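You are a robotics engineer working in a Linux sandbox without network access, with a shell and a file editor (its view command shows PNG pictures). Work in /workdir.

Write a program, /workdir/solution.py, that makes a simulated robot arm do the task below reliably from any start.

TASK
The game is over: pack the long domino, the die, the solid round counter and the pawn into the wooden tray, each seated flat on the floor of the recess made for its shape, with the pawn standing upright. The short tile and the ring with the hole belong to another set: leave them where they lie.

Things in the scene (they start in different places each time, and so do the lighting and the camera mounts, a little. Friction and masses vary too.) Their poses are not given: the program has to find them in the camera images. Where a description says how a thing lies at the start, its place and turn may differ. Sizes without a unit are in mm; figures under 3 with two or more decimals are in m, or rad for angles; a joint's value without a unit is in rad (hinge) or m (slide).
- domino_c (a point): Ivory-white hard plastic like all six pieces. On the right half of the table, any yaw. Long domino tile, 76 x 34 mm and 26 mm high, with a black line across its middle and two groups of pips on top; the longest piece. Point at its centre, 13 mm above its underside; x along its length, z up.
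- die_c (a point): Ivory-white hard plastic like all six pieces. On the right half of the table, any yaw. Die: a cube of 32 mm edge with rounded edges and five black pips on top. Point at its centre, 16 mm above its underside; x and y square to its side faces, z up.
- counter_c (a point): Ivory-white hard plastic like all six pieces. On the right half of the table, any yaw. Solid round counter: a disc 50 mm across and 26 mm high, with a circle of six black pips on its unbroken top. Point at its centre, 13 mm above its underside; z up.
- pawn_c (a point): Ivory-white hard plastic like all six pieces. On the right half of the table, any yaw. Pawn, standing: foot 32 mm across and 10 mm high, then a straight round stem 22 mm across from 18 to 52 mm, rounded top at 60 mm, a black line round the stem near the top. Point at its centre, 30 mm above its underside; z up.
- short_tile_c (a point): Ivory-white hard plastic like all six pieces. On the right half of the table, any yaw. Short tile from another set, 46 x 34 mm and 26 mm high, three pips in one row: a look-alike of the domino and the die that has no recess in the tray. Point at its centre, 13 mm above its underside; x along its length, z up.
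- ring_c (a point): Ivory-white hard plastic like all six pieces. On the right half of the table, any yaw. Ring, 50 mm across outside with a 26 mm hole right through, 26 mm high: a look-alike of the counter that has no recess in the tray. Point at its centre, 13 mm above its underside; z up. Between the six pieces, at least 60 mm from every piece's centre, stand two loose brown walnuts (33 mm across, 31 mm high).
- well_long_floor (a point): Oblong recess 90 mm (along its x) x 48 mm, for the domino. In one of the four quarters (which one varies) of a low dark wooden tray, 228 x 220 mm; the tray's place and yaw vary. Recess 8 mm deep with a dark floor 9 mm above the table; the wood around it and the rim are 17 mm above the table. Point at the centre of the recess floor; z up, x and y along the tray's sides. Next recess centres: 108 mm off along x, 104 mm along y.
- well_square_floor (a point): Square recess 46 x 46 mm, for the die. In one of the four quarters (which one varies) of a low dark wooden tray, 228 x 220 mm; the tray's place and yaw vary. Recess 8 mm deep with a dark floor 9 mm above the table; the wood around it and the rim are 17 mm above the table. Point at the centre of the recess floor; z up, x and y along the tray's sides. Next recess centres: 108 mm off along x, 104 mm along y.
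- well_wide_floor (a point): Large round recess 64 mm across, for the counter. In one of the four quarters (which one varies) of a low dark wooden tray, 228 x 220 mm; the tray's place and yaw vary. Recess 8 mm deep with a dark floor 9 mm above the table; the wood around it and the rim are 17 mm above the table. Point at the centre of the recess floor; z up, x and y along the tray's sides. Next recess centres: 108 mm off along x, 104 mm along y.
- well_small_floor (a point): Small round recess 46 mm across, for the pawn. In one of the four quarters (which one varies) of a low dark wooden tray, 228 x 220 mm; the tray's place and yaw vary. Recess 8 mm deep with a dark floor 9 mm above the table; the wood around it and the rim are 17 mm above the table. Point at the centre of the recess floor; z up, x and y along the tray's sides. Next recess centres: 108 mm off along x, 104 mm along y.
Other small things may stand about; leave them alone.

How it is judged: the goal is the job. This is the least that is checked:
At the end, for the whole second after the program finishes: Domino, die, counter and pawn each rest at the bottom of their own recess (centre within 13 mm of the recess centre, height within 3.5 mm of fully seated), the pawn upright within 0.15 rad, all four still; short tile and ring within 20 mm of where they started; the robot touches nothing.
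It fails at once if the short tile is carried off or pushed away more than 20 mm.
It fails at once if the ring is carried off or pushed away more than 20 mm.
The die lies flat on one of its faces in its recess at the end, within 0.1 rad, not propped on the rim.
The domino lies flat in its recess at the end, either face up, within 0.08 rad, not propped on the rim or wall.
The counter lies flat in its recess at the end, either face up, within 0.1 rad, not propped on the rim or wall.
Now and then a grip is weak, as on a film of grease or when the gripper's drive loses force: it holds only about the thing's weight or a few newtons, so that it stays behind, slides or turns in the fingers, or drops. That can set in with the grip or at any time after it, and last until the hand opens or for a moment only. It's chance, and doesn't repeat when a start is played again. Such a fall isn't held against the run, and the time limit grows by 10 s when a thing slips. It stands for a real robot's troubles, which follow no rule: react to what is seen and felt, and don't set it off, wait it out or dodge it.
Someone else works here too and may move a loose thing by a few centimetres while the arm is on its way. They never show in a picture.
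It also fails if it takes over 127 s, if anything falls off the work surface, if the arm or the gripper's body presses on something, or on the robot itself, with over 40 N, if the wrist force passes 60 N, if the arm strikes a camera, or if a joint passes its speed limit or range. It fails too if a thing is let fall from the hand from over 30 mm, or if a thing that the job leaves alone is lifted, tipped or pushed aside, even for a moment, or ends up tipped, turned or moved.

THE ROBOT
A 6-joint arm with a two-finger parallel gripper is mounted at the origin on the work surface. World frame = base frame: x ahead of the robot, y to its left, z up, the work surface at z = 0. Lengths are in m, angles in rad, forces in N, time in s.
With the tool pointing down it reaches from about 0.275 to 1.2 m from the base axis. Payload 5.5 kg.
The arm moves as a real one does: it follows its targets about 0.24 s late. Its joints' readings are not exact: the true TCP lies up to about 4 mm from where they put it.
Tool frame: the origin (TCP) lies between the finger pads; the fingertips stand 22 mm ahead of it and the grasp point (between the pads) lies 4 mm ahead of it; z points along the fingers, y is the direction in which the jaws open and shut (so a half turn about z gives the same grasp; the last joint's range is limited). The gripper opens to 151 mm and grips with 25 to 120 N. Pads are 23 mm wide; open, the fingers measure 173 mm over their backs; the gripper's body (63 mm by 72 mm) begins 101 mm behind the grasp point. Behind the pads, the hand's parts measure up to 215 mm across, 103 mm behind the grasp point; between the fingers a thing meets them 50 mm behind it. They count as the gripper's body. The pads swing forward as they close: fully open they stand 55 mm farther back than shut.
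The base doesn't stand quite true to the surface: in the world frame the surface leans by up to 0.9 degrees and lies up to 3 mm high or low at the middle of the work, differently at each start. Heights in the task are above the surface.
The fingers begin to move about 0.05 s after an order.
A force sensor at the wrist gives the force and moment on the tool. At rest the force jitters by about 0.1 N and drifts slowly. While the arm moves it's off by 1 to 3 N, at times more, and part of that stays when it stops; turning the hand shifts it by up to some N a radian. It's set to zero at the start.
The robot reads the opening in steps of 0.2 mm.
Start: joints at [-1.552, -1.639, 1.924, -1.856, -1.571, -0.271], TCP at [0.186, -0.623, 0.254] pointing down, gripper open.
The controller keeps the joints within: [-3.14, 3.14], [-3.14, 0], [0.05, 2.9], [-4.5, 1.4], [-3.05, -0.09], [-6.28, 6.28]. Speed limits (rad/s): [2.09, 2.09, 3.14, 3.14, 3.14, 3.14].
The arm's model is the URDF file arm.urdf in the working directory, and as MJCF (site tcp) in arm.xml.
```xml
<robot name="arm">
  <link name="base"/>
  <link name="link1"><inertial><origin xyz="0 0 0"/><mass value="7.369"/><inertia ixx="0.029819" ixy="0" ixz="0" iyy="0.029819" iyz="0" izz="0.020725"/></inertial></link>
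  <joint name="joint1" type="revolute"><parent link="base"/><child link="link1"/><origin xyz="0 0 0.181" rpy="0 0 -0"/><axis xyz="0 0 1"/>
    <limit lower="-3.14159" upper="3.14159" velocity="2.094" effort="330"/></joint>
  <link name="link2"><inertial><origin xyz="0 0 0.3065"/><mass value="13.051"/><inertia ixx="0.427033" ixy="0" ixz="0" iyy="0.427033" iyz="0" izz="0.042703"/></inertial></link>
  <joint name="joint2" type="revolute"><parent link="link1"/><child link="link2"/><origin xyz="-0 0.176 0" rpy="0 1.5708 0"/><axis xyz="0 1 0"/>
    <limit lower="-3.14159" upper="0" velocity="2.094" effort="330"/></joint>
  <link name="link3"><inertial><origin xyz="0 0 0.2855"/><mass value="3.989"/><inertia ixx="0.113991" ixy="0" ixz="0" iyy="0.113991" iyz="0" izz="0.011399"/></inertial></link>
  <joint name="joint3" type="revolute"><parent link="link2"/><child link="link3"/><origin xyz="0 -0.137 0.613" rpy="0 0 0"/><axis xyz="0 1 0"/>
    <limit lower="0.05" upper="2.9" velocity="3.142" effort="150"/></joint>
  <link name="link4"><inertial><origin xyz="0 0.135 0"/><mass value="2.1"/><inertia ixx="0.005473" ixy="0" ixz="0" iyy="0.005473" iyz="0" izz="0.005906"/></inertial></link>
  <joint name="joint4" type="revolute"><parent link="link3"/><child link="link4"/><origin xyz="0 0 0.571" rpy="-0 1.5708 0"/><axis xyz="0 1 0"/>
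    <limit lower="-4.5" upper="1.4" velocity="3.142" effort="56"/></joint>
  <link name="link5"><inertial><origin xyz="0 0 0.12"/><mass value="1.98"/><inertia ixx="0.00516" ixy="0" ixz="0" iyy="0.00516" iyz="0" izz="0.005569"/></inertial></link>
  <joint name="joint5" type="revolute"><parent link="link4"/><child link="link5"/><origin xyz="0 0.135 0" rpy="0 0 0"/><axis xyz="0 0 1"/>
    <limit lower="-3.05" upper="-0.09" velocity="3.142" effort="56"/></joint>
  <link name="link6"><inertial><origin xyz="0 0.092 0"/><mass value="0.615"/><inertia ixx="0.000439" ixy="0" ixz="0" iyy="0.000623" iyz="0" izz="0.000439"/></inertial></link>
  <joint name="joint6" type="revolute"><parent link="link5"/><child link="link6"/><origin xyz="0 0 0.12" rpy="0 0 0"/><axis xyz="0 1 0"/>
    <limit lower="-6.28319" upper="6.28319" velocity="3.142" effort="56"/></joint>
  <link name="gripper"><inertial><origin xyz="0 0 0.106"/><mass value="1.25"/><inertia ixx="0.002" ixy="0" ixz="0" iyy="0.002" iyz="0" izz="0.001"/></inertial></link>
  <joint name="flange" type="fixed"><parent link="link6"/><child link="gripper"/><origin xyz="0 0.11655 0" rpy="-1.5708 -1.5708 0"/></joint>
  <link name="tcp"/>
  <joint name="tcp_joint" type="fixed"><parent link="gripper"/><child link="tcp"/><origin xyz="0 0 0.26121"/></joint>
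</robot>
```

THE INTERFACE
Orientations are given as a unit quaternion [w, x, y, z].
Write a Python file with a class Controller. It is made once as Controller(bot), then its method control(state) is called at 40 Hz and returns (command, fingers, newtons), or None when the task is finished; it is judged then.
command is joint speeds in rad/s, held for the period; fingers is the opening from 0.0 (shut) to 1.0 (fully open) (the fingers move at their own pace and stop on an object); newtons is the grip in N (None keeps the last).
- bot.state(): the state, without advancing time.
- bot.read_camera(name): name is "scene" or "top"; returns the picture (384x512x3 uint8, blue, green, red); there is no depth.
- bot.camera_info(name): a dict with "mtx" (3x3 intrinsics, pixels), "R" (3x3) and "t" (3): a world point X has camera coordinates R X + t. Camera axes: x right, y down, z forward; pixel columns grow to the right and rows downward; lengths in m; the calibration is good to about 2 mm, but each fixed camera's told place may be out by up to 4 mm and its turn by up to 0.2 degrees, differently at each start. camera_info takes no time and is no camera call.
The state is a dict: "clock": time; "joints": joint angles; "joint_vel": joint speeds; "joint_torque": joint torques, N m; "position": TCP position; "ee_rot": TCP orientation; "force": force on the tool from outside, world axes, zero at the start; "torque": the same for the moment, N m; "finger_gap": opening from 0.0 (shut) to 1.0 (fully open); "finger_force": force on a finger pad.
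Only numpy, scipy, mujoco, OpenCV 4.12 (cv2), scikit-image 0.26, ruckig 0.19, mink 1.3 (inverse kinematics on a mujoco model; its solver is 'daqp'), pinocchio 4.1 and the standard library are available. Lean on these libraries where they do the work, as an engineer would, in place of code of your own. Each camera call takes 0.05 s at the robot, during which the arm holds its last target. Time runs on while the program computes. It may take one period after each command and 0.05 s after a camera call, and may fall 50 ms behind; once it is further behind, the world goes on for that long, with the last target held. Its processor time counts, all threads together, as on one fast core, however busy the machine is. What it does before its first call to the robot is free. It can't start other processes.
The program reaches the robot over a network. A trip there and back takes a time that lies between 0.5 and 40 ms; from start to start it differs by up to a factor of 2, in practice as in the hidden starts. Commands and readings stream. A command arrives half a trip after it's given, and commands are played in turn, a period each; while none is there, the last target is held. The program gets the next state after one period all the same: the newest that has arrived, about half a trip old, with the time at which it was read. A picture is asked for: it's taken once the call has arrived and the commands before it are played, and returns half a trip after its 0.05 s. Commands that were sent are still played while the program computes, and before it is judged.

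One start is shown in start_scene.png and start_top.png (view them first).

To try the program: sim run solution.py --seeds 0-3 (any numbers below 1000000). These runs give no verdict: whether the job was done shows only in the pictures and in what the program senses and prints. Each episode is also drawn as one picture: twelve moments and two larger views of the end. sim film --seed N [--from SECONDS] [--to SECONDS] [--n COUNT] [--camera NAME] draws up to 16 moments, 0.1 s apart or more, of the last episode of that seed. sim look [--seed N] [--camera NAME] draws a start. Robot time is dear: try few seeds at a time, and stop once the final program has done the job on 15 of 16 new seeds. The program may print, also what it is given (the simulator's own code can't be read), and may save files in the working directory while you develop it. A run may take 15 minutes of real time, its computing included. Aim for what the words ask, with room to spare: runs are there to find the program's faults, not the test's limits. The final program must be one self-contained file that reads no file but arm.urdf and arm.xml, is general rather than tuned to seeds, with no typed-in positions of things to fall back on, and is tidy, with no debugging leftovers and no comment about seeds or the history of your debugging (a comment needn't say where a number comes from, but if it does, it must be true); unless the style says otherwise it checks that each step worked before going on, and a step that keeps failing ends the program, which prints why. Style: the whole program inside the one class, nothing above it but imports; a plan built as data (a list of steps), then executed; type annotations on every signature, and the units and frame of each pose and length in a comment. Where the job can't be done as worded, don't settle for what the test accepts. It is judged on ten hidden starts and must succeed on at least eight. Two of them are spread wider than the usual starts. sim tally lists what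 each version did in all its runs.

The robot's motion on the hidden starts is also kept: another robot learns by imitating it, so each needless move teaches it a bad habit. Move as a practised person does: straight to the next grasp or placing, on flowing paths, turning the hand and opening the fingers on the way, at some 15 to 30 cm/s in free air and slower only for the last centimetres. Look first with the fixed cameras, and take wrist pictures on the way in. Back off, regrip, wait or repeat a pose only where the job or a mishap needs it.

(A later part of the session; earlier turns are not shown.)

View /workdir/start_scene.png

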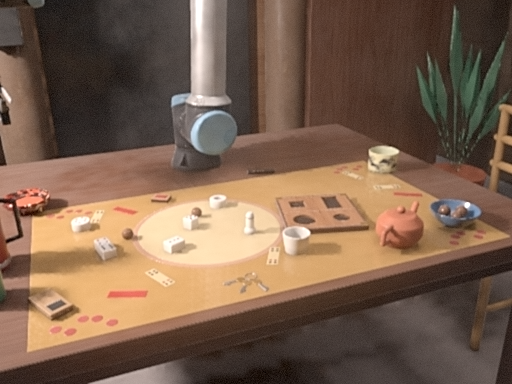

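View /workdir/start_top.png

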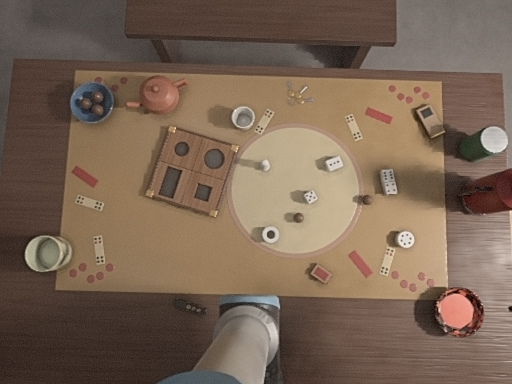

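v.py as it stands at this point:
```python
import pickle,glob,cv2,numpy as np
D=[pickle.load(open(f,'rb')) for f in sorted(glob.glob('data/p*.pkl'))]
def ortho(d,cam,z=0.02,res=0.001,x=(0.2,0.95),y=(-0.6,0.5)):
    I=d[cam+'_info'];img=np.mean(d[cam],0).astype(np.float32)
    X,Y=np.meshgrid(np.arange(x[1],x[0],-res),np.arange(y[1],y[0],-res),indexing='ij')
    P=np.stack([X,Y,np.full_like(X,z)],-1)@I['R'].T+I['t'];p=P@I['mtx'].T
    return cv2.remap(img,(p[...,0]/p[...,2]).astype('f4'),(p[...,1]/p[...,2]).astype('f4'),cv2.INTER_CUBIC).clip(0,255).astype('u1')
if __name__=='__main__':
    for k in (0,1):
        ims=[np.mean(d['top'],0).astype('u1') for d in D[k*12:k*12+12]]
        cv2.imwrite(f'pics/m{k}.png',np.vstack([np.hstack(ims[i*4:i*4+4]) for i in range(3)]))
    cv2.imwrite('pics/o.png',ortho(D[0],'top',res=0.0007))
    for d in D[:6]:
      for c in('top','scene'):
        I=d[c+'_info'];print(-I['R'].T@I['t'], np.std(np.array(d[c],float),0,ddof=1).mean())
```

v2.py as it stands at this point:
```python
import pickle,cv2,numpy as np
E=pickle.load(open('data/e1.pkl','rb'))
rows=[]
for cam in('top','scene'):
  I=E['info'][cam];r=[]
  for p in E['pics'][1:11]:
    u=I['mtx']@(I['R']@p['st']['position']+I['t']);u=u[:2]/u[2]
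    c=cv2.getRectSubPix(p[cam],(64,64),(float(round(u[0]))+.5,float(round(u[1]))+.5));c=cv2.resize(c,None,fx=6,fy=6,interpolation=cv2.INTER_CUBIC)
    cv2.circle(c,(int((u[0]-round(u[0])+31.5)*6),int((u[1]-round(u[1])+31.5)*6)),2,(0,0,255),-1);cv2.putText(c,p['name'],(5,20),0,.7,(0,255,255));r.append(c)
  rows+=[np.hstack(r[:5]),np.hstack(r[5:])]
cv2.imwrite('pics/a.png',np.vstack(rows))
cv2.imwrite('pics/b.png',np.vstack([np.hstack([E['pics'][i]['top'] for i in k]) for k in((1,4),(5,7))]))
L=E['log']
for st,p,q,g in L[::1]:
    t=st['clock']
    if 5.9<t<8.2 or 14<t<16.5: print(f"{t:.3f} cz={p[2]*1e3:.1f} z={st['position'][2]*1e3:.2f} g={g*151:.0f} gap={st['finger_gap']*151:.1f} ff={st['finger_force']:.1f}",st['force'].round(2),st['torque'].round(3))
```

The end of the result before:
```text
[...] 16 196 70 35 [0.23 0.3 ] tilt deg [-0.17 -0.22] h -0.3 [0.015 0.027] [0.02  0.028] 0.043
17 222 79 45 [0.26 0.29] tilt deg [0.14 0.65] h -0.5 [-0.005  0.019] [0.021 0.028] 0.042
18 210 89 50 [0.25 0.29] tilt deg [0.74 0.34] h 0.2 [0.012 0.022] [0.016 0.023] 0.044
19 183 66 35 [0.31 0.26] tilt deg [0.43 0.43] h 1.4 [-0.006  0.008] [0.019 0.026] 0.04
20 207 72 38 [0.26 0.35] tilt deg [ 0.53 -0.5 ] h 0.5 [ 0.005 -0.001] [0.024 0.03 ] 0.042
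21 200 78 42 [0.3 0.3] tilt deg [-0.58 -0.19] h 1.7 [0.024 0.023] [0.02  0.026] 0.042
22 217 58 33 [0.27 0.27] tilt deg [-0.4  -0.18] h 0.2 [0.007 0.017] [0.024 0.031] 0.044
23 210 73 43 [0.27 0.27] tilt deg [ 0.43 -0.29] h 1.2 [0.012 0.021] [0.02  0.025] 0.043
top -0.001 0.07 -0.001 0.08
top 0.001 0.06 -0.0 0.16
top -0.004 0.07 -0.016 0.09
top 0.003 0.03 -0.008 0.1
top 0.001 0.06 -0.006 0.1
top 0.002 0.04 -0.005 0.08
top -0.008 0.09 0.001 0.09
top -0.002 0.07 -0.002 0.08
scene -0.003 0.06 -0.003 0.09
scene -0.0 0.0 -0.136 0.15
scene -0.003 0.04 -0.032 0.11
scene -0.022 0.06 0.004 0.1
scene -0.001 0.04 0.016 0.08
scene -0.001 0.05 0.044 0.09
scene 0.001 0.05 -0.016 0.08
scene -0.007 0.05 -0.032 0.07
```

```bash
cd /workdir; cat > solution.py <<'E'
"""Pack the domino, die, counter and pawn into their recesses in the tray."""
from __future__ import annotations

import itertools
from collections import deque
from collections.abc import Callable, Iterator, Sequence
from dataclasses import dataclass, field, replace
from typing import Any

import cv2
import mink
import mujoco
import numpy as np
import ruckig
from scipy.optimize import linear_sum_assignment
from scipy.spatial import ConvexHull
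from scipy.spatial.transform import Rotation


class Controller:
    """Finds things by fitting their outlines to the pictures, then runs a list of steps.

    Lengths are in m, angles in rad, forces in N and times in s. Places (x, y), points
    (x, y, z) and yaws (about z) are in the world frame unless a comment says otherwise.
    A "height" is measured up from the table's surface, which leans in the world frame.
    """

    PERIOD = 0.025
    ORDER = ("pawn", "counter", "die", "domino")  # the tall one first: it is in the hand's way
    MAX_TRIES = 5  # per piece

    WORK_AREA = ((0.20, -0.62), (0.92, 0.58))  # corners (x, y) of the part of the table searched
    FLOOR, RIM = 0.009, 0.017  # heights of a recess's floor and of the tray's top
    TRAY_SIZE = (0.228, 0.220)  # tray frame x, y
    PITCH = (0.108, 0.104)  # between recess centres, tray frame x, y
    RECESSES = {"domino": (0.090, 0.048), "die": (0.046, 0.046),  # x, y sides, or a diameter
                "counter": (0.064,), "pawn": (0.046,)}

    # ------------------------------------------------------------------ data

    class Mishap(Exception):
        """A step did not work; the text says why."""

    @dataclass(frozen=True)
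    class Step:
        """One entry of the plan."""

        action: str
        piece: str = ""

    @dataclass(eq=False)
    class Shape:
        """A thing in one posture. Own frame: origin under its middle, z up."""

        size: tuple[float, float, float]  # extent along own x, y, z
        symmetry: float  # smallest turn about z that leaves it the same; 0 if round
        ends: np.ndarray  # (n, 2, 3) end points of its edges, own frame
        faces: np.ndarray  # (n, 2, 3) normals of the two faces that meet in each edge
        part: np.ndarray  # (n,) the convex part each edge belongs to
        toppled: bool = False  # its proper upward axis lies along own x

    @dataclass(eq=False)
    class Thing:
        """Where a thing was seen."""

        shape: Controller.Shape
        place: np.ndarray  # (x, y) of its middle
        yaw: float = 0.0
        base: float = 0.0  # height of its underside
        score: float = 0.0  # how well the pictures agree, 0 to 1

    @dataclass
    class View:
        """One picture and the maps made from it."""

        camera: str
        image: np.ndarray  # blue, green, red as floats
        edges: np.ndarray  # edge strength times (cos, sin) of twice the gradient's angle

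    # ------------------------------------------------------------ geometry

    @staticmethod
    def _turn(yaw: float) -> np.ndarray:
        """Rotation matrix about z."""
        c, s = np.cos(yaw), np.sin(yaw)
        return np.array([[c, -s, 0.0], [s, c, 0.0], [0.0, 0.0, 1.0]])

    @staticmethod
    def _wrap(angle: float, period: float) -> float:
        """The angle nearest zero that differs from the given one by whole periods."""
        return (angle + period / 2) % period - period / 2

    @staticmethod
    def _contour(size: Sequence[float], z: float) -> np.ndarray:
        """Corners of a level rectangle (two sides given) or circle (a diameter) round the z axis."""
        if len(size) == 2:
            xy = np.array([[1, 1], [-1, 1], [-1, -1], [1, -1]]) * size / 2
        else:
            angles = np.arange(20) * np.pi / 10
            xy = np.c_[np.cos(angles), np.sin(angles)] * size[0] / 2
        return np.c_[xy, np.full(len(xy), z)]

    def _solid(self, parts: list[np.ndarray], symmetry: float, toppled: bool = False) -> Shape:
        """The union of the convex hulls of point sets, centred and set down on z = 0."""
        low, high = np.vstack(parts).min(0), np.vstack(parts).max(0)
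        origin = np.r_[(low + high)[:2] / 2, low[2]]
        ends, faces, part = [], [], []
        for index, points in enumerate(parts):
            hull = ConvexHull(points)
            normals = hull.equations[:, :3]
            for a, corner in itertools.product(range(len(normals)), range(3)):
                b = hull.neighbors[a, corner]
                if a < b and normals[a] @ normals[b] < 0.9999:
                    ends.append(points[np.delete(hull.simplices[a], corner)] - origin)
                    faces.append(normals[[a, b]])
                    part.append(index)
        return self.Shape(tuple(high - low), symmetry, np.array(ends), np.array(faces),
                          np.array(part), toppled)

    def _make_shapes(self) -> dict[str, list[Shape]]:
        """Each kind of thing: its proper posture first, then those it can land in when it falls."""
        def prism(size: Sequence[float], height: float) -> np.ndarray:
            return np.vstack([self._contour(size, 0.0), self._contour(size, height)])

        def lathe(*levels: tuple[float, float]) -> np.ndarray:  # (diameter, z) pairs
            return np.vstack([self._contour((across,), z) for across, z in levels])

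        def tipped(parts: list[np.ndarray], angle: float, symmetry: float) -> Controller.Shape:
            about_y = Rotation.from_euler("y", angle)
            return self._solid([about_y.apply(p) for p in parts], symmetry, toppled=True)

        disc = prism((0.050,), 0.026)
        domino = prism((0.076, 0.034), 0.026)
        pawn = [lathe((0.032, 0.0), (0.032, 0.010), (0.022, 0.018)),
                lathe((0.022, 0.016), (0.022, 0.052), (0.016, 0.0575), (0.006, 0.060))]
        walnut = lathe(*[(0.033 * np.cos(a), 0.0155 * np.sin(a)) for a in np.linspace(-1.3, 1.3, 7)])
        quarter = np.pi / 2
        return {
            "domino": [self._solid([domino], np.pi),
                       tipped([domino @ self._turn(quarter)], quarter, np.pi),
                       tipped([domino], quarter, np.pi)],
            "die": [self._solid([prism((0.031, 0.031), 0.032)], quarter)],
            "counter": [self._solid([disc], 0.0), tipped([disc], quarter, np.pi)],
            "pawn": [self._solid(pawn, 0.0), tipped(pawn, quarter + self.PAWN_DROOP, 2 * np.pi)],
            "tile": [self._solid([prism((0.046, 0.034), 0.026)], np.pi)],
            "ring": [self._solid([disc], 0.0)],
            "walnut": [self._solid([walnut], 0.0)],
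        }

    PAWN_DROOP = 0.12  # a lying pawn's head is lower than its wider foot by this angle

    def _tray_shape(self) -> Shape:
        """The rims of the recesses, as laid out in self.layout."""
        ends = []
        for piece, size in self.RECESSES.items():
            corners = self._contour(size, self.RIM) + np.r_[self.layout[piece], 0.0]
            ends.extend(zip(corners, np.roll(corners, 1, axis=0)))
        faces = np.tile([[0.0, 0.0, 1.0], [0.0, 0.0, -1.0]], (len(ends), 1, 1))
        return self.Shape((*self.TRAY_SIZE, self.RIM), 2 * np.pi, np.array(ends), faces,
                          np.zeros(len(ends), int))

    def _point(self, place: np.ndarray, height: float) -> np.ndarray:
        """World points at a height above places (..., 2) on the table."""
        z = place @ self.plane[:2] + self.plane[2] + height
        return np.concatenate([place, z[..., None]], axis=-1)

    def _recess(self, piece: str) -> np.ndarray:
        """Place of the centre of a piece's recess."""
        return self.tray.place + self._turn(self.tray.yaw)[:2, :2] @ self.layout[piece]

    @staticmethod
    def _project(matrix: np.ndarray, points: np.ndarray) -> np.ndarray:
        """Pixels (column, row) of world points under a 3x4 camera matrix."""
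        rays = points @ matrix[:, :3].T + matrix[:, 3]
        return rays[..., :2] / rays[..., 2:]

    @staticmethod
    def _homography(matrix: np.ndarray, plane: np.ndarray) -> np.ndarray:
        """The map from places on the plane z = plane . (x, y, 1) to pixels."""
        return matrix @ np.array([[1, 0, 0], [0, 1, 0], plane, [0, 0, 1]])

    @staticmethod
    def _apply(homography: np.ndarray, points: np.ndarray) -> np.ndarray:
        """Points (n, 2) sent through a homography."""
        return cv2.perspectiveTransform(np.asarray(points, float).reshape(1, -1, 2), homography)[0]

    def _places(self, pixels: np.ndarray, height: float) -> np.ndarray:
        """Places (n, 2) of things at a known height seen at pixels of the top camera."""
        forward = self._homography(self.cameras["top"], self.plane + [0, 0, height])
        return self._apply(np.linalg.inv(forward), pixels)

    def _eye(self, camera: str) -> np.ndarray:
        """World point of a camera's optical centre."""
        return -np.linalg.solve(self.cameras[camera][:, :3], self.cameras[camera][:, 3])

    def _area_mask(self, matrix: np.ndarray, shape: Sequence[int]) -> np.ndarray:
        """The pixels of a picture that show the work area."""
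        (x0, y0), (x1, y1) = self.WORK_AREA
        corners = np.array([[x0, y0, 0], [x1, y0, 0], [x1, y1, 0], [x0, y1, 0]])
        return cv2.fillConvexPoly(np.zeros(shape[:2], np.uint8),
                                  self._project(matrix, corners).astype(np.int32), 1)

    # ---------------------------------------------------------- perception

    def _look(self, camera: str) -> View:
        """Take a picture and find its edges."""
        image = self.bot.read_camera(camera).astype(np.float32)
        cos2 = sin2 = energy = 0.0
        for colour in (0, 2):
            smooth = cv2.GaussianBlur(cv2.log(image[..., colour] + 40), (3, 3), 0.6)
            dx = cv2.Scharr(smooth, -1, 1, 0, scale=1 / 32)
            dy = cv2.Scharr(smooth, -1, 0, 1, scale=1 / 32)
            cos2, sin2 = cos2 + dx * dx - dy * dy, sin2 + 2 * dx * dy
            energy = energy + dx * dx + dy * dy
        weight = 1 / (energy + 0.06 * np.sqrt(energy) + 2e-4)  # strong edges saturate
        return self.View(camera, image, cv2.merge([cos2 * weight, sin2 * weight]))

    def _match_print(self, top: View, scene: View) -> tuple[np.ndarray, np.ndarray]:
        """Pixels in the top and in the scene picture that show the same marks on the table."""
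        def band_pass(grey: np.ndarray) -> np.ndarray:
            grey = np.log(grey + 10)
            return cv2.GaussianBlur(grey, (0, 0), 0.7) - cv2.GaussianBlur(grey, (0, 0), 3)

        def peak(values: np.ndarray) -> float:
            return 0.5 * (values[0] - values[2]) / (values[0] - 2 * values[1] + values[2])

        rows, columns = scene.image.shape[:2]
        to_scene = (self._homography(self.cameras["scene"], self.plane)
                    @ np.linalg.inv(self._homography(self.cameras["top"], self.plane)))
        stretch = np.array([[1, 0, 0], [0, 3, 1], [0, 0, 1]])  # against aliasing
        tall = cv2.warpPerspective(top.image[..., 1], stretch @ to_scene, (columns, 3 * rows))
        expected = band_pass(cv2.resize(tall, (columns, rows), interpolation=cv2.INTER_AREA))
        seen = band_pass(scene.image[..., 1])
        mask = self._area_mask(self.cameras["scene"], seen.shape)
        mask[:, :16] = mask[:, -16:] = mask[:16] = mask[-16:] = 0
        sources, targets = [], []
        for u, v in cv2.goodFeaturesToTrack(expected, 400, 0.003, 5, mask=mask, blockSize=5)[:, 0].astype(int):
            likeness = cv2.matchTemplate(seen[v - 12:v + 13, u - 14:u + 15],
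                                         expected[v - 5:v + 6, u - 8:u + 9], cv2.TM_CCOEFF_NORMED)
            _, best, _, (i, j) = cv2.minMaxLoc(likeness)
            if best > 0.75 and 0 < i < 12 and 0 < j < 14:
                sources.append((u, v))
                targets.append((u + i - 6 + peak(likeness[j, i - 1:i + 2]),
                                v + j - 7 + peak(likeness[j - 1:j + 2, i])))
        if len(sources) < 8:
            raise self.Mishap("the two cameras see too little in common to find the table")
        return self._apply(np.linalg.inv(to_scene), sources), np.array(targets)

    def _calibrate(self, top: View, scene: View) -> None:
        """Find the table's plane and the small camera errors that make the two pictures agree."""
        in_top, in_scene = self._match_print(top, scene)
        # Expected spread of each camera's shift and turn, then of the table's slopes and middle z.
        spread = np.r_[np.tile([0.002] * 3 + [0.0016] * 3, 2), 0.008, 0.008, 0.002]

        def model(scaled: np.ndarray) -> tuple[dict[str, np.ndarray], np.ndarray]:
            errors, cameras = scaled * spread, {}
            for (name, info), error in zip(self.told.items(), errors[:12].reshape(2, 6)):
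                turn = Rotation.from_rotvec(error[3:]).as_matrix() @ info["R"]
                cameras[name] = info["mtx"] @ np.c_[turn, turn @ (info["R"].T @ info["t"] - error[:3])]
            return cameras, np.r_[errors[12:14], errors[14] - errors[12:14] @ np.mean(self.WORK_AREA, 0)]

        def misses(scaled: np.ndarray) -> np.ndarray:  # pixels
            cameras, plane = model(scaled)
            to_scene = (self._homography(cameras["scene"], plane)
                        @ np.linalg.inv(self._homography(cameras["top"], plane)))
            return (self._apply(to_scene, in_top) - in_scene).ravel()

        unit = np.eye(len(spread))
        start = misses(np.zeros(len(spread)))
        slope = np.stack([misses(step) - start for step in unit], axis=1)
        weight = np.ones(len(start))
        for tolerance in np.geomspace(3.0, 0.45, 14):  # sheds the matches on things that stand up
            scaled = np.linalg.solve(slope.T * weight @ slope + 0.25 * unit, -slope.T * weight @ start)
            squares = ((start + slope @ scaled).reshape(-1, 2) ** 2).sum(1)
            weight = np.repeat(1 / (1 + squares / tolerance ** 2) ** 2, 2)
        self.cameras, self.plane = model(scaled)

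    def _outline(self, thing: Thing, camera: str) -> tuple[np.ndarray, np.ndarray]:
        """Pixels along a thing's visible edges, and the weights that read an edge map there."""
        shape, turn = thing.shape, self._turn(thing.yaw)
        origin = self._point(thing.place, thing.base)
        sight = (self._eye(camera) - origin) @ turn - shape.ends[:, 0]
        facing = np.einsum("nfk,nk->nf", shape.faces, sight) > 0
        limb = facing[:, 0] != facing[:, 1]
        shown = limb | (facing[:, 0] & ((shape.faces[:, 0] * shape.faces[:, 1]).sum(1) < 0.5))
        ends = self._project(self.cameras[camera], shape.ends[shown] @ turn.T + origin)
        along = ends[:, 1] - ends[:, 0]
        length = np.hypot(*along.T) + 1e-9
        count = np.ceil(length / 1.5).astype(int)
        edge = np.repeat(np.arange(len(count)), count)
        share = (np.arange(len(edge)) - (np.cumsum(count) - count)[edge] + 0.5) / count[edge]
        pixels = ends[edge, 0] + share[:, None] * along[edge]
        weight = (length / count)[edge]
        part = shape.part[shown]
        if part.any():  # one part hides the other's edges
            for index in np.unique(part):
                hull = cv2.convexHull(ends[part == index].reshape(-1, 2).astype(np.float32))
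                for k in np.flatnonzero(part[edge] != index):
                    weight[k] *= cv2.pointPolygonTest(hull, pixels[k], True) < 0.3
        angle = 2 * np.arctan2(along[edge, 0], -along[edge, 1])
        return pixels, np.c_[np.cos(angle), np.sin(angle)] * (weight / weight.sum())[:, None]

    def _agreement(self, thing: Thing, views: Sequence[View], shifts: np.ndarray) -> np.ndarray:
        """How well the pictures' edges bear out a thing moved by each of the world shifts (n, 3)."""
        middle = self._point(thing.place, thing.base + thing.shape.size[2] / 2)
        total = np.zeros(len(shifts))
        for view in views:
            pixels, weights = self._outline(thing, view.camera)
            matrix = self.cameras[view.camera]
            moves = self._project(matrix, middle + shifts) - self._project(matrix, middle)
            where = moves.astype(np.float32)[:, None] + pixels.astype(np.float32)
            found = cv2.remap(view.edges, where, None,
                              cv2.INTER_CUBIC if len(shifts) < 100 else cv2.INTER_LINEAR)
            total += found.reshape(len(shifts), -1) @ weights.astype(np.float32).ravel()
        return total / len(views)

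    @staticmethod
    def _grid(radius: float, step: float) -> np.ndarray:
        """Level shifts (n, 3) on a square grid, out to a radius."""
        ticks = np.arange(-round(radius / step), round(radius / step) + 1) * step
        shifts = np.stack(np.meshgrid(ticks, ticks, [0.0]), -1).reshape(-1, 3)
        return shifts[np.linalg.norm(shifts, axis=1) <= radius + step / 2]

    def _best(self, thing: Thing, views: Sequence[View], shifts: np.ndarray,
              turns: Sequence[float]) -> Thing:
        """The best of all the given shifts and turns of a thing."""
        turns = turns if thing.shape.symmetry else [0.0]
        scores = np.array([self._agreement(replace(thing, yaw=thing.yaw + turn), views, shifts)
                           for turn in turns])
        i, j = np.unravel_index(scores.argmax(), scores.shape)
        return replace(thing, place=thing.place + shifts[j, :2], yaw=thing.yaw + turns[i],
                       score=float(scores[i, j]))

    def _refine(self, thing: Thing, views: Sequence[View]) -> Thing:
        """Polish a pose that is already within a few millimetres."""
        for step in (0.001, 0.0003):
            turns = np.arange(-2, 3) * step / (0.5 * max(thing.shape.size[:2]))
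            thing = self._best(thing, views, self._grid(3 * step, step), turns)
        return thing

    def _search(self, thing: Thing, views: Sequence[View], radius: float,
                others: Sequence[Thing] = ()) -> Thing:
        """The best pose of any yaw within a radius, leaving out places that other things fill."""
        shifts = self._grid(radius, 0.0025)
        for other in others:
            apart = np.linalg.norm(thing.place + shifts[:, :2] - other.place, axis=1)
            free = apart > 0.4 * (min(thing.shape.size[:2]) + min(other.shape.size[:2]))
            shifts = shifts[free] if free.any() else shifts
        turns = np.arange(0.0, max(thing.shape.symmetry, 0.1), 0.007 / max(thing.shape.size[:2]) * 1.5)
        return self._best(thing, views, shifts, turns)

    @staticmethod
    def _blobs(mask: np.ndarray, least: int, most: int) -> list[np.ndarray]:
        """Pixels (column, row) of each connected patch of a mask within a range of pixel counts."""
        count, labels, stats, _ = cv2.connectedComponentsWithStats(mask.astype(np.uint8), connectivity=4)
        return [np.argwhere(labels[y:y + h, x:x + w] == label)[:, ::-1] + (x, y)
                for label, (x, y, w, h, area) in zip(range(1, count), stats[1:]) if least <= area <= most]

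    def _find_tray(self, top: View) -> None:
        """Find the four dark recesses, tell them apart by area and fit the tray to them."""
        red = top.image[..., 2]
        around = cv2.morphologyEx(cv2.medianBlur(red, 3), cv2.MORPH_CLOSE, np.ones((27, 27), np.uint8))
        inside = self._area_mask(self.cameras["top"], red.shape) > 0
        areas = {piece: size[0] * size[-1] * (1 if len(size) == 2 else np.pi / 4)
                 for piece, size in self.RECESSES.items()}
        pieces = sorted(areas, key=areas.get)
        best = None
        for darkness in (0.6, 0.7, 0.8):
            dark = cv2.morphologyEx(np.uint8(inside & (red < darkness * around)), cv2.MORPH_OPEN,
                                    np.ones((5, 5), np.uint8))
            blobs = sorted(self._blobs(dark, 110, 750), key=len)
            places = [self._places(blob, self.RIM).mean(0) for blob in blobs]
            for four in map(np.array, itertools.combinations(places, 4)):
                spokes = four - four.mean(0)
                if np.abs(np.hypot(*spokes.T) - np.hypot(*self.PITCH) / 2).max() > 0.008:
                    continue
                for spoke in spokes[1:]:
                    yaw = np.arctan2(*(spoke - spokes[0])[::-1])
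                    for yaw, order in itertools.product((yaw, yaw + np.pi / 2), (pieces, [*pieces[1::-1], *pieces[2:]])):
                        local = spokes @ self._turn(yaw)[:2, :2]
                        layout = np.sign(local) * self.PITCH / 2
                        if np.abs(local - layout).max() < 0.010:
                            self.layout = dict(zip(order, layout))
                            tray = self._refine(self.Thing(self._tray_shape(), four.mean(0), yaw), [top])
                            if best is None or tray.score > best[0].score:
                                best = tray, self.layout
            if best is not None and best[0].score > 0.5:
                self.tray, self.layout = self._refine(best[0], [top]), best[1]
                return
        raise self.Mishap("the tray is not in sight")

    def _white_blobs(self, top: View) -> list[np.ndarray]:
        """Pixels of each patch in the top picture that is white rather than the table's yellow."""
        blue, green, red = cv2.split(cv2.GaussianBlur(top.image, (3, 3), 0.7))
        paleness = np.clip(blue / (np.maximum(red, green) + 1), 0, 1)
        around = cv2.medianBlur(np.uint8(paleness * 255), 41) / 255  # glare makes the table pale too
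        inside = self._area_mask(self.cameras["top"], red.shape) > 0
        white = inside & (paleness > np.maximum(0.83, around + 0.035)) & (blue > 0.6 * np.median(red[inside]))
        return self._blobs(cv2.morphologyEx(np.uint8(white), cv2.MORPH_CLOSE, np.ones((3, 3), np.uint8)), 8, 700)

    def _hollowness(self, thing: Thing, top: View) -> float:
        """How much darker the middle of a disc's top is than its border, 0 to 1."""
        def brightness(across: float) -> float:
            points = self._point(thing.place, thing.base) + self._contour((across,), thing.shape.size[2])
            pixels = self._project(self.cameras["top"], points).astype(np.float32)
            return float(cv2.remap(top.image, pixels[None], None, cv2.INTER_LINEAR)[..., 0].mean())

        return 1 - brightness(0.010) / brightness(0.040)

    def _find_pieces(self, top: View, scene: View) -> None:
        """Share out the white patches among the six pieces."""
        names = [*self.ORDER, "tile", "ring"]
        fits = []
        for blob in self._white_blobs(top):
            row = []
            for name in names:
                shape = self.shapes[name][0]
                guess = self.Thing(shape, self._places(blob, 0.75 * shape.size[2]).mean(0))
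                expected = shape.size[0] * shape.size[1] / np.linalg.norm(np.diff(self._places([blob[0], blob[0] + (1, 0)], 0.026), axis=0)) ** 2
                if (0.05 if name == "pawn" else 0.35) < len(blob) / expected < 2.2:
                    guess = self._refine(self._search(guess, [top, scene], 0.012), [top, scene])
                    if name in ("counter", "ring") and (self._hollowness(guess, top) > 0.2) != (name == "ring"):
                        guess.score /= 2
                row.append(guess)
            fits.append(row)
        self.fits = fits
        scores = np.array([[fit.score for fit in row] for row in fits]).reshape(-1, len(names))
        for i, j in zip(*linear_sum_assignment(scores, maximize=True)):
            self.things[names[j]] = fits[i][j]

    def __init__(self, bot: Any) -> None:
        cv2.setNumThreads(1)
        self.shapes = self._make_shapes()
        self.bot = bot
        self.told = {name: bot.camera_info(name) for name in ("top", "scene")}
        self.cameras = {name: info["mtx"] @ np.c_[info["R"], info["t"]] for name, info in self.told.items()}
        self.plane = np.zeros(3)
        self.things = {}
E
cat > t1.py <<'E'
from v import *
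import time,sys
from solution import Controller
from dataclasses import replace
class Bot:
    def __init__(s,d): s.d=d;s.k=0
    def camera_info(s,n): return s.d[n+'_info']
    def read_camera(s,n): return s.d[n][s.k]
    def state(s): return s.d['state']
def crop(c,t,v,S=5,n=40):
    u=c._project(c.cameras[v.camera],c._point(t.place,t.base+t.shape.size[2]/2)).round().astype(int)-n//2
    im=cv2.resize(np.pad(v.image,((50,50),(50,50),(0,0)))[u[1]+50:u[1]+50+n,u[0]+50:u[0]+50+n].astype('u1'),None,fx=S,fy=S,interpolation=cv2.INTER_CUBIC)
    p,w=c._outline(t,v.camera)
    for q,ww in zip(p,w):
        if abs(ww).sum()>0: cv2.circle(im,tuple(((q-u+.5)*S*16-8).astype(int)),12,(255,0,0),-1,cv2.LINE_AA,4)
    return im
if __name__=='__main__':
  rows=[]
  for k,d in enumerate(D):
    c=Controller(Bot(d));t0=time.process_time()
    top,sc=c._look('top'),c._look('scene');t1=time.process_time();c._calibrate(top,sc);c._find_tray(top);t2=time.process_time();c._find_pieces(top,sc);t3=time.process_time()
    S=np.array([[f.score for f in r] for r in c.fits])
    print(k,np.round([t1-t0,t2-t1,t3-t2],2),len(S),'tray %.2f'%c.tray.score,' '.join(f'{n} {c.things[n].score:.2f}/{np.sort(S[:,j])[-2]:.2f}' for j,n in enumerate([*c.ORDER,'tile','ring'])),np.degrees(c.plane[:2]).round(2),'%.2f %.2f'%(c._hollowness(c.things['ring'],top),c._hollowness(c.things['counter'],top)))
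    rows.append(np.hstack([crop(c,c.things[n],v,4,36) for n in[*c.ORDER,'tile','ring'] for v in(top,sc)]+[cv2.resize(crop(c,c.tray,top,3,96),(144,144),interpolation=cv2.INTER_AREA)]))
  cv2.imwrite('pics/a.png',np.vstack(rows[:12]));cv2.imwrite('pics/b.png',np.vstack(rows[12:24]))
E
OMP_NUM_THREADS=1 python t1.py
```

View /workdir/pics/a.png

View /workdir/pics/b.png

```text
0 [0.02 0.08 0.25] 13 tray 0.83 pawn 0.52/0.31 counter 0.65/0.36 die 0.36/0.36 domino 0.40/0.28 tile 0.46/0.36 ring 0.58/0.32 [-0.03  0.63] 0.82 -0.00
1 [0.01 0.07 0.21] 8 tray 0.81 pawn 0.48/0.26 counter 0.55/0.49 die 0.42/0.32 domino 0.51/0.31 tile 0.51/0.36 ring 0.63/0.28 [-0.67  0.04] 0.71 -0.03
2 [0.01 0.08 0.27] 11 tray 0.86 pawn 0.42/0.27 counter 0.57/0.32 die 0.41/0.33 domino 0.50/0.36 tile 0.42/0.38 ring 0.58/0.28 [0.17 0.76] 0.85 -0.01
3 [0.01 0.07 0.23] 10 tray 0.82 pawn 0.35/0.31 counter 0.52/0.40 die 0.38/0.27 domino 0.44/0.29 tile 0.45/0.36 ring 0.59/0.26 [-0.14  0.73] 0.78 -0.00
4 [0.   0.08 0.23] 10 tray 0.84 pawn 0.40/0.30 counter 0.53/0.41 die 0.35/0.27 domino 0.56/0.34 tile 0.49/0.39 ring 0.52/0.27 [-0.4  -0.06] 0.80 0.01
5 [0.   0.07 0.24] 11 tray 0.83 pawn 0.40/0.27 counter 0.57/0.35 die 0.36/0.36 domino 0.52/0.30 tile 0.49/0.38 ring 0.55/0.29 [0.76 0.22] 0.80 0.01
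6 [0.   0.08 0.26] 12 tray 0.83 pawn 0.44/0.31 counter 0.58/0.37 die 0.34/0.32 domino 0.47/0.31 tile 0.52/0.36 ring 0.55/0.29 [-0.55  0.2 ] 0.73 -0.01
7 [0.   0.07 0.26] 13 tray 0.83 pawn 0.35/0.26 counter 0.60/0.39 die 0.46/0.32 domino 0.56/0.33 tile 0.43/0.43 ring 0.64/0.30 [0.32 0.67] 0.75 -0.00
8 [0.   0.1  0.23] 11 tray 0.83 pawn 0.38/0.31 counter 0.47/0.35 die 0.41/0.34 domino 0.53/0.33 tile 0.47/0.35 ring 0.51/0.24 [-0.31 -0.08] 0.84 0.00
9 [0.   0.07 0.26] 13 tray 0.81 pawn 0.32/0.28 counter 0.61/0.37 die 0.36/0.30 domino 0.50/0.31 tile 0.45/0.39 ring 0.53/0.30 [-0.44 -0.07] 0.84 0.01
10 [0.   0.07 0.25] 10 tray 0.82 pawn 0.37/0.24 counter 0.63/0.36 die 0.47/0.36 domino 0.53/0.32 tile 0.50/0.41 ring 0.64/0.32 [-0.61  0.47] 0.73 0.01
11 [0.   0.07 0.22] 12 tray 0.84 pawn 0.39/0.28 counter 0.51/0.41 die 0.45/0.33 domino 0.46/0.37 tile 0.52/0.33 ring 0.54/0.26 [ 0.22 -0.27] 0.74 -0.01
12 [0.   0.07 0.26] 15 tray 0.83 pawn 0.42/0.25 counter 0.54/0.38 die 0.36/0.32 domino 0.56/0.33 tile 0.48/0.40 ring 0.60/0.27 [ 0.52 -0.35] 0.80 0.00
13 [0.   0.07 0.22] 11 tray 0.82 pawn 0.46/0.23 counter 0.49/0.35 die 0.42/0.31 domino 0.53/0.30 tile 0.51/0.39 ring 0.53/0.24 [-0.37  0.13] 0.65 -0.01
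14 [0.   0.07 0.21] 9 tray 0.81 pawn 0.42/0.30 counter 0.57/0.37 die 0.39/0.33 domino 0.46/0.32 tile 0.48/0.34 ring 0.58/0.29 [0.03 0.7 ] 0.69 -0.03
15 [0.   0.07 0.3 ] 16 tray 0.83 pawn 0.31/0.27 counter 0.55/0.34 die 0.37/0.31 domino 0.49/0.25 tile 0.43/0.35 ring 0.62/0.27 [0.45 0.  ] 0.76 0.00
16 [0.   0.07 0.24] 14 tray 0.83 pawn 0.47/0.30 counter 0.55/0.46 die 0.39/0.25 domino 0.55/0.29 tile 0.48/0.40 ring 0.50/0.28 [-0.16 -0.23] 0.70 -0.00
17 [0.   0.08 0.25] 16 tray 0.80 pawn 0.35/0.30 counter 0.45/0.38 die 0.50/0.34 domino 0.52/0.32 tile 0.51/0.35 ring 0.46/0.22 [0.11 0.64] 0.73 -0.00
18 [0.   0.07 0.24] 14 tray 0.82 pawn 0.41/0.34 counter 0.63/0.37 die 0.45/0.27 domino 0.50/0.31 tile 0.47/0.33 ring 0.50/0.31 [0.75 0.29] 0.69 -0.00
19 [0.   0.07 0.26] 12 tray 0.82 pawn 0.40/0.25 counter 0.52/0.37 die 0.37/0.36 domino 0.60/0.24 tile 0.46/0.46 ring 0.55/0.26 [0.4  0.46] 0.84 -0.01
20 [0.   0.07 0.24] 13 tray 0.83 pawn 0.42/0.25 counter 0.62/0.36 die 0.39/0.33 domino 0.42/0.27 tile 0.45/0.39 ring 0.63/0.31 [ 0.49 -0.5 ] 0.70 -0.01
21 [0.   0.07 0.23] 10 tray 0.82 pawn 0.39/0.25 counter 0.49/0.36 die 0.38/0.30 domino 0.50/0.28 tile 0.43/0.36 ring 0.58/0.25 [-0.58 -0.23] 0.72 -0.04
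22 [0.   0.07 0.32] 16 tray 0.84 pawn 0.53/0.31 counter 0.62/0.37 die 0.34/0.34 domino 0.55/0.33 tile 0.48/0.38 ring 0.49/0.31 [-0.44 -0.19] 0.72 0.02
23 [0.   0.07 0.23] 14 tray 0.84 pawn 0.38/0.29 counter 0.59/0.40 die 0.39/0.39 domino 0.46/0.36 tile 0.55/0.39 ring 0.53/0.29 [ 0.41 -0.31] 0.79 -0.02
```

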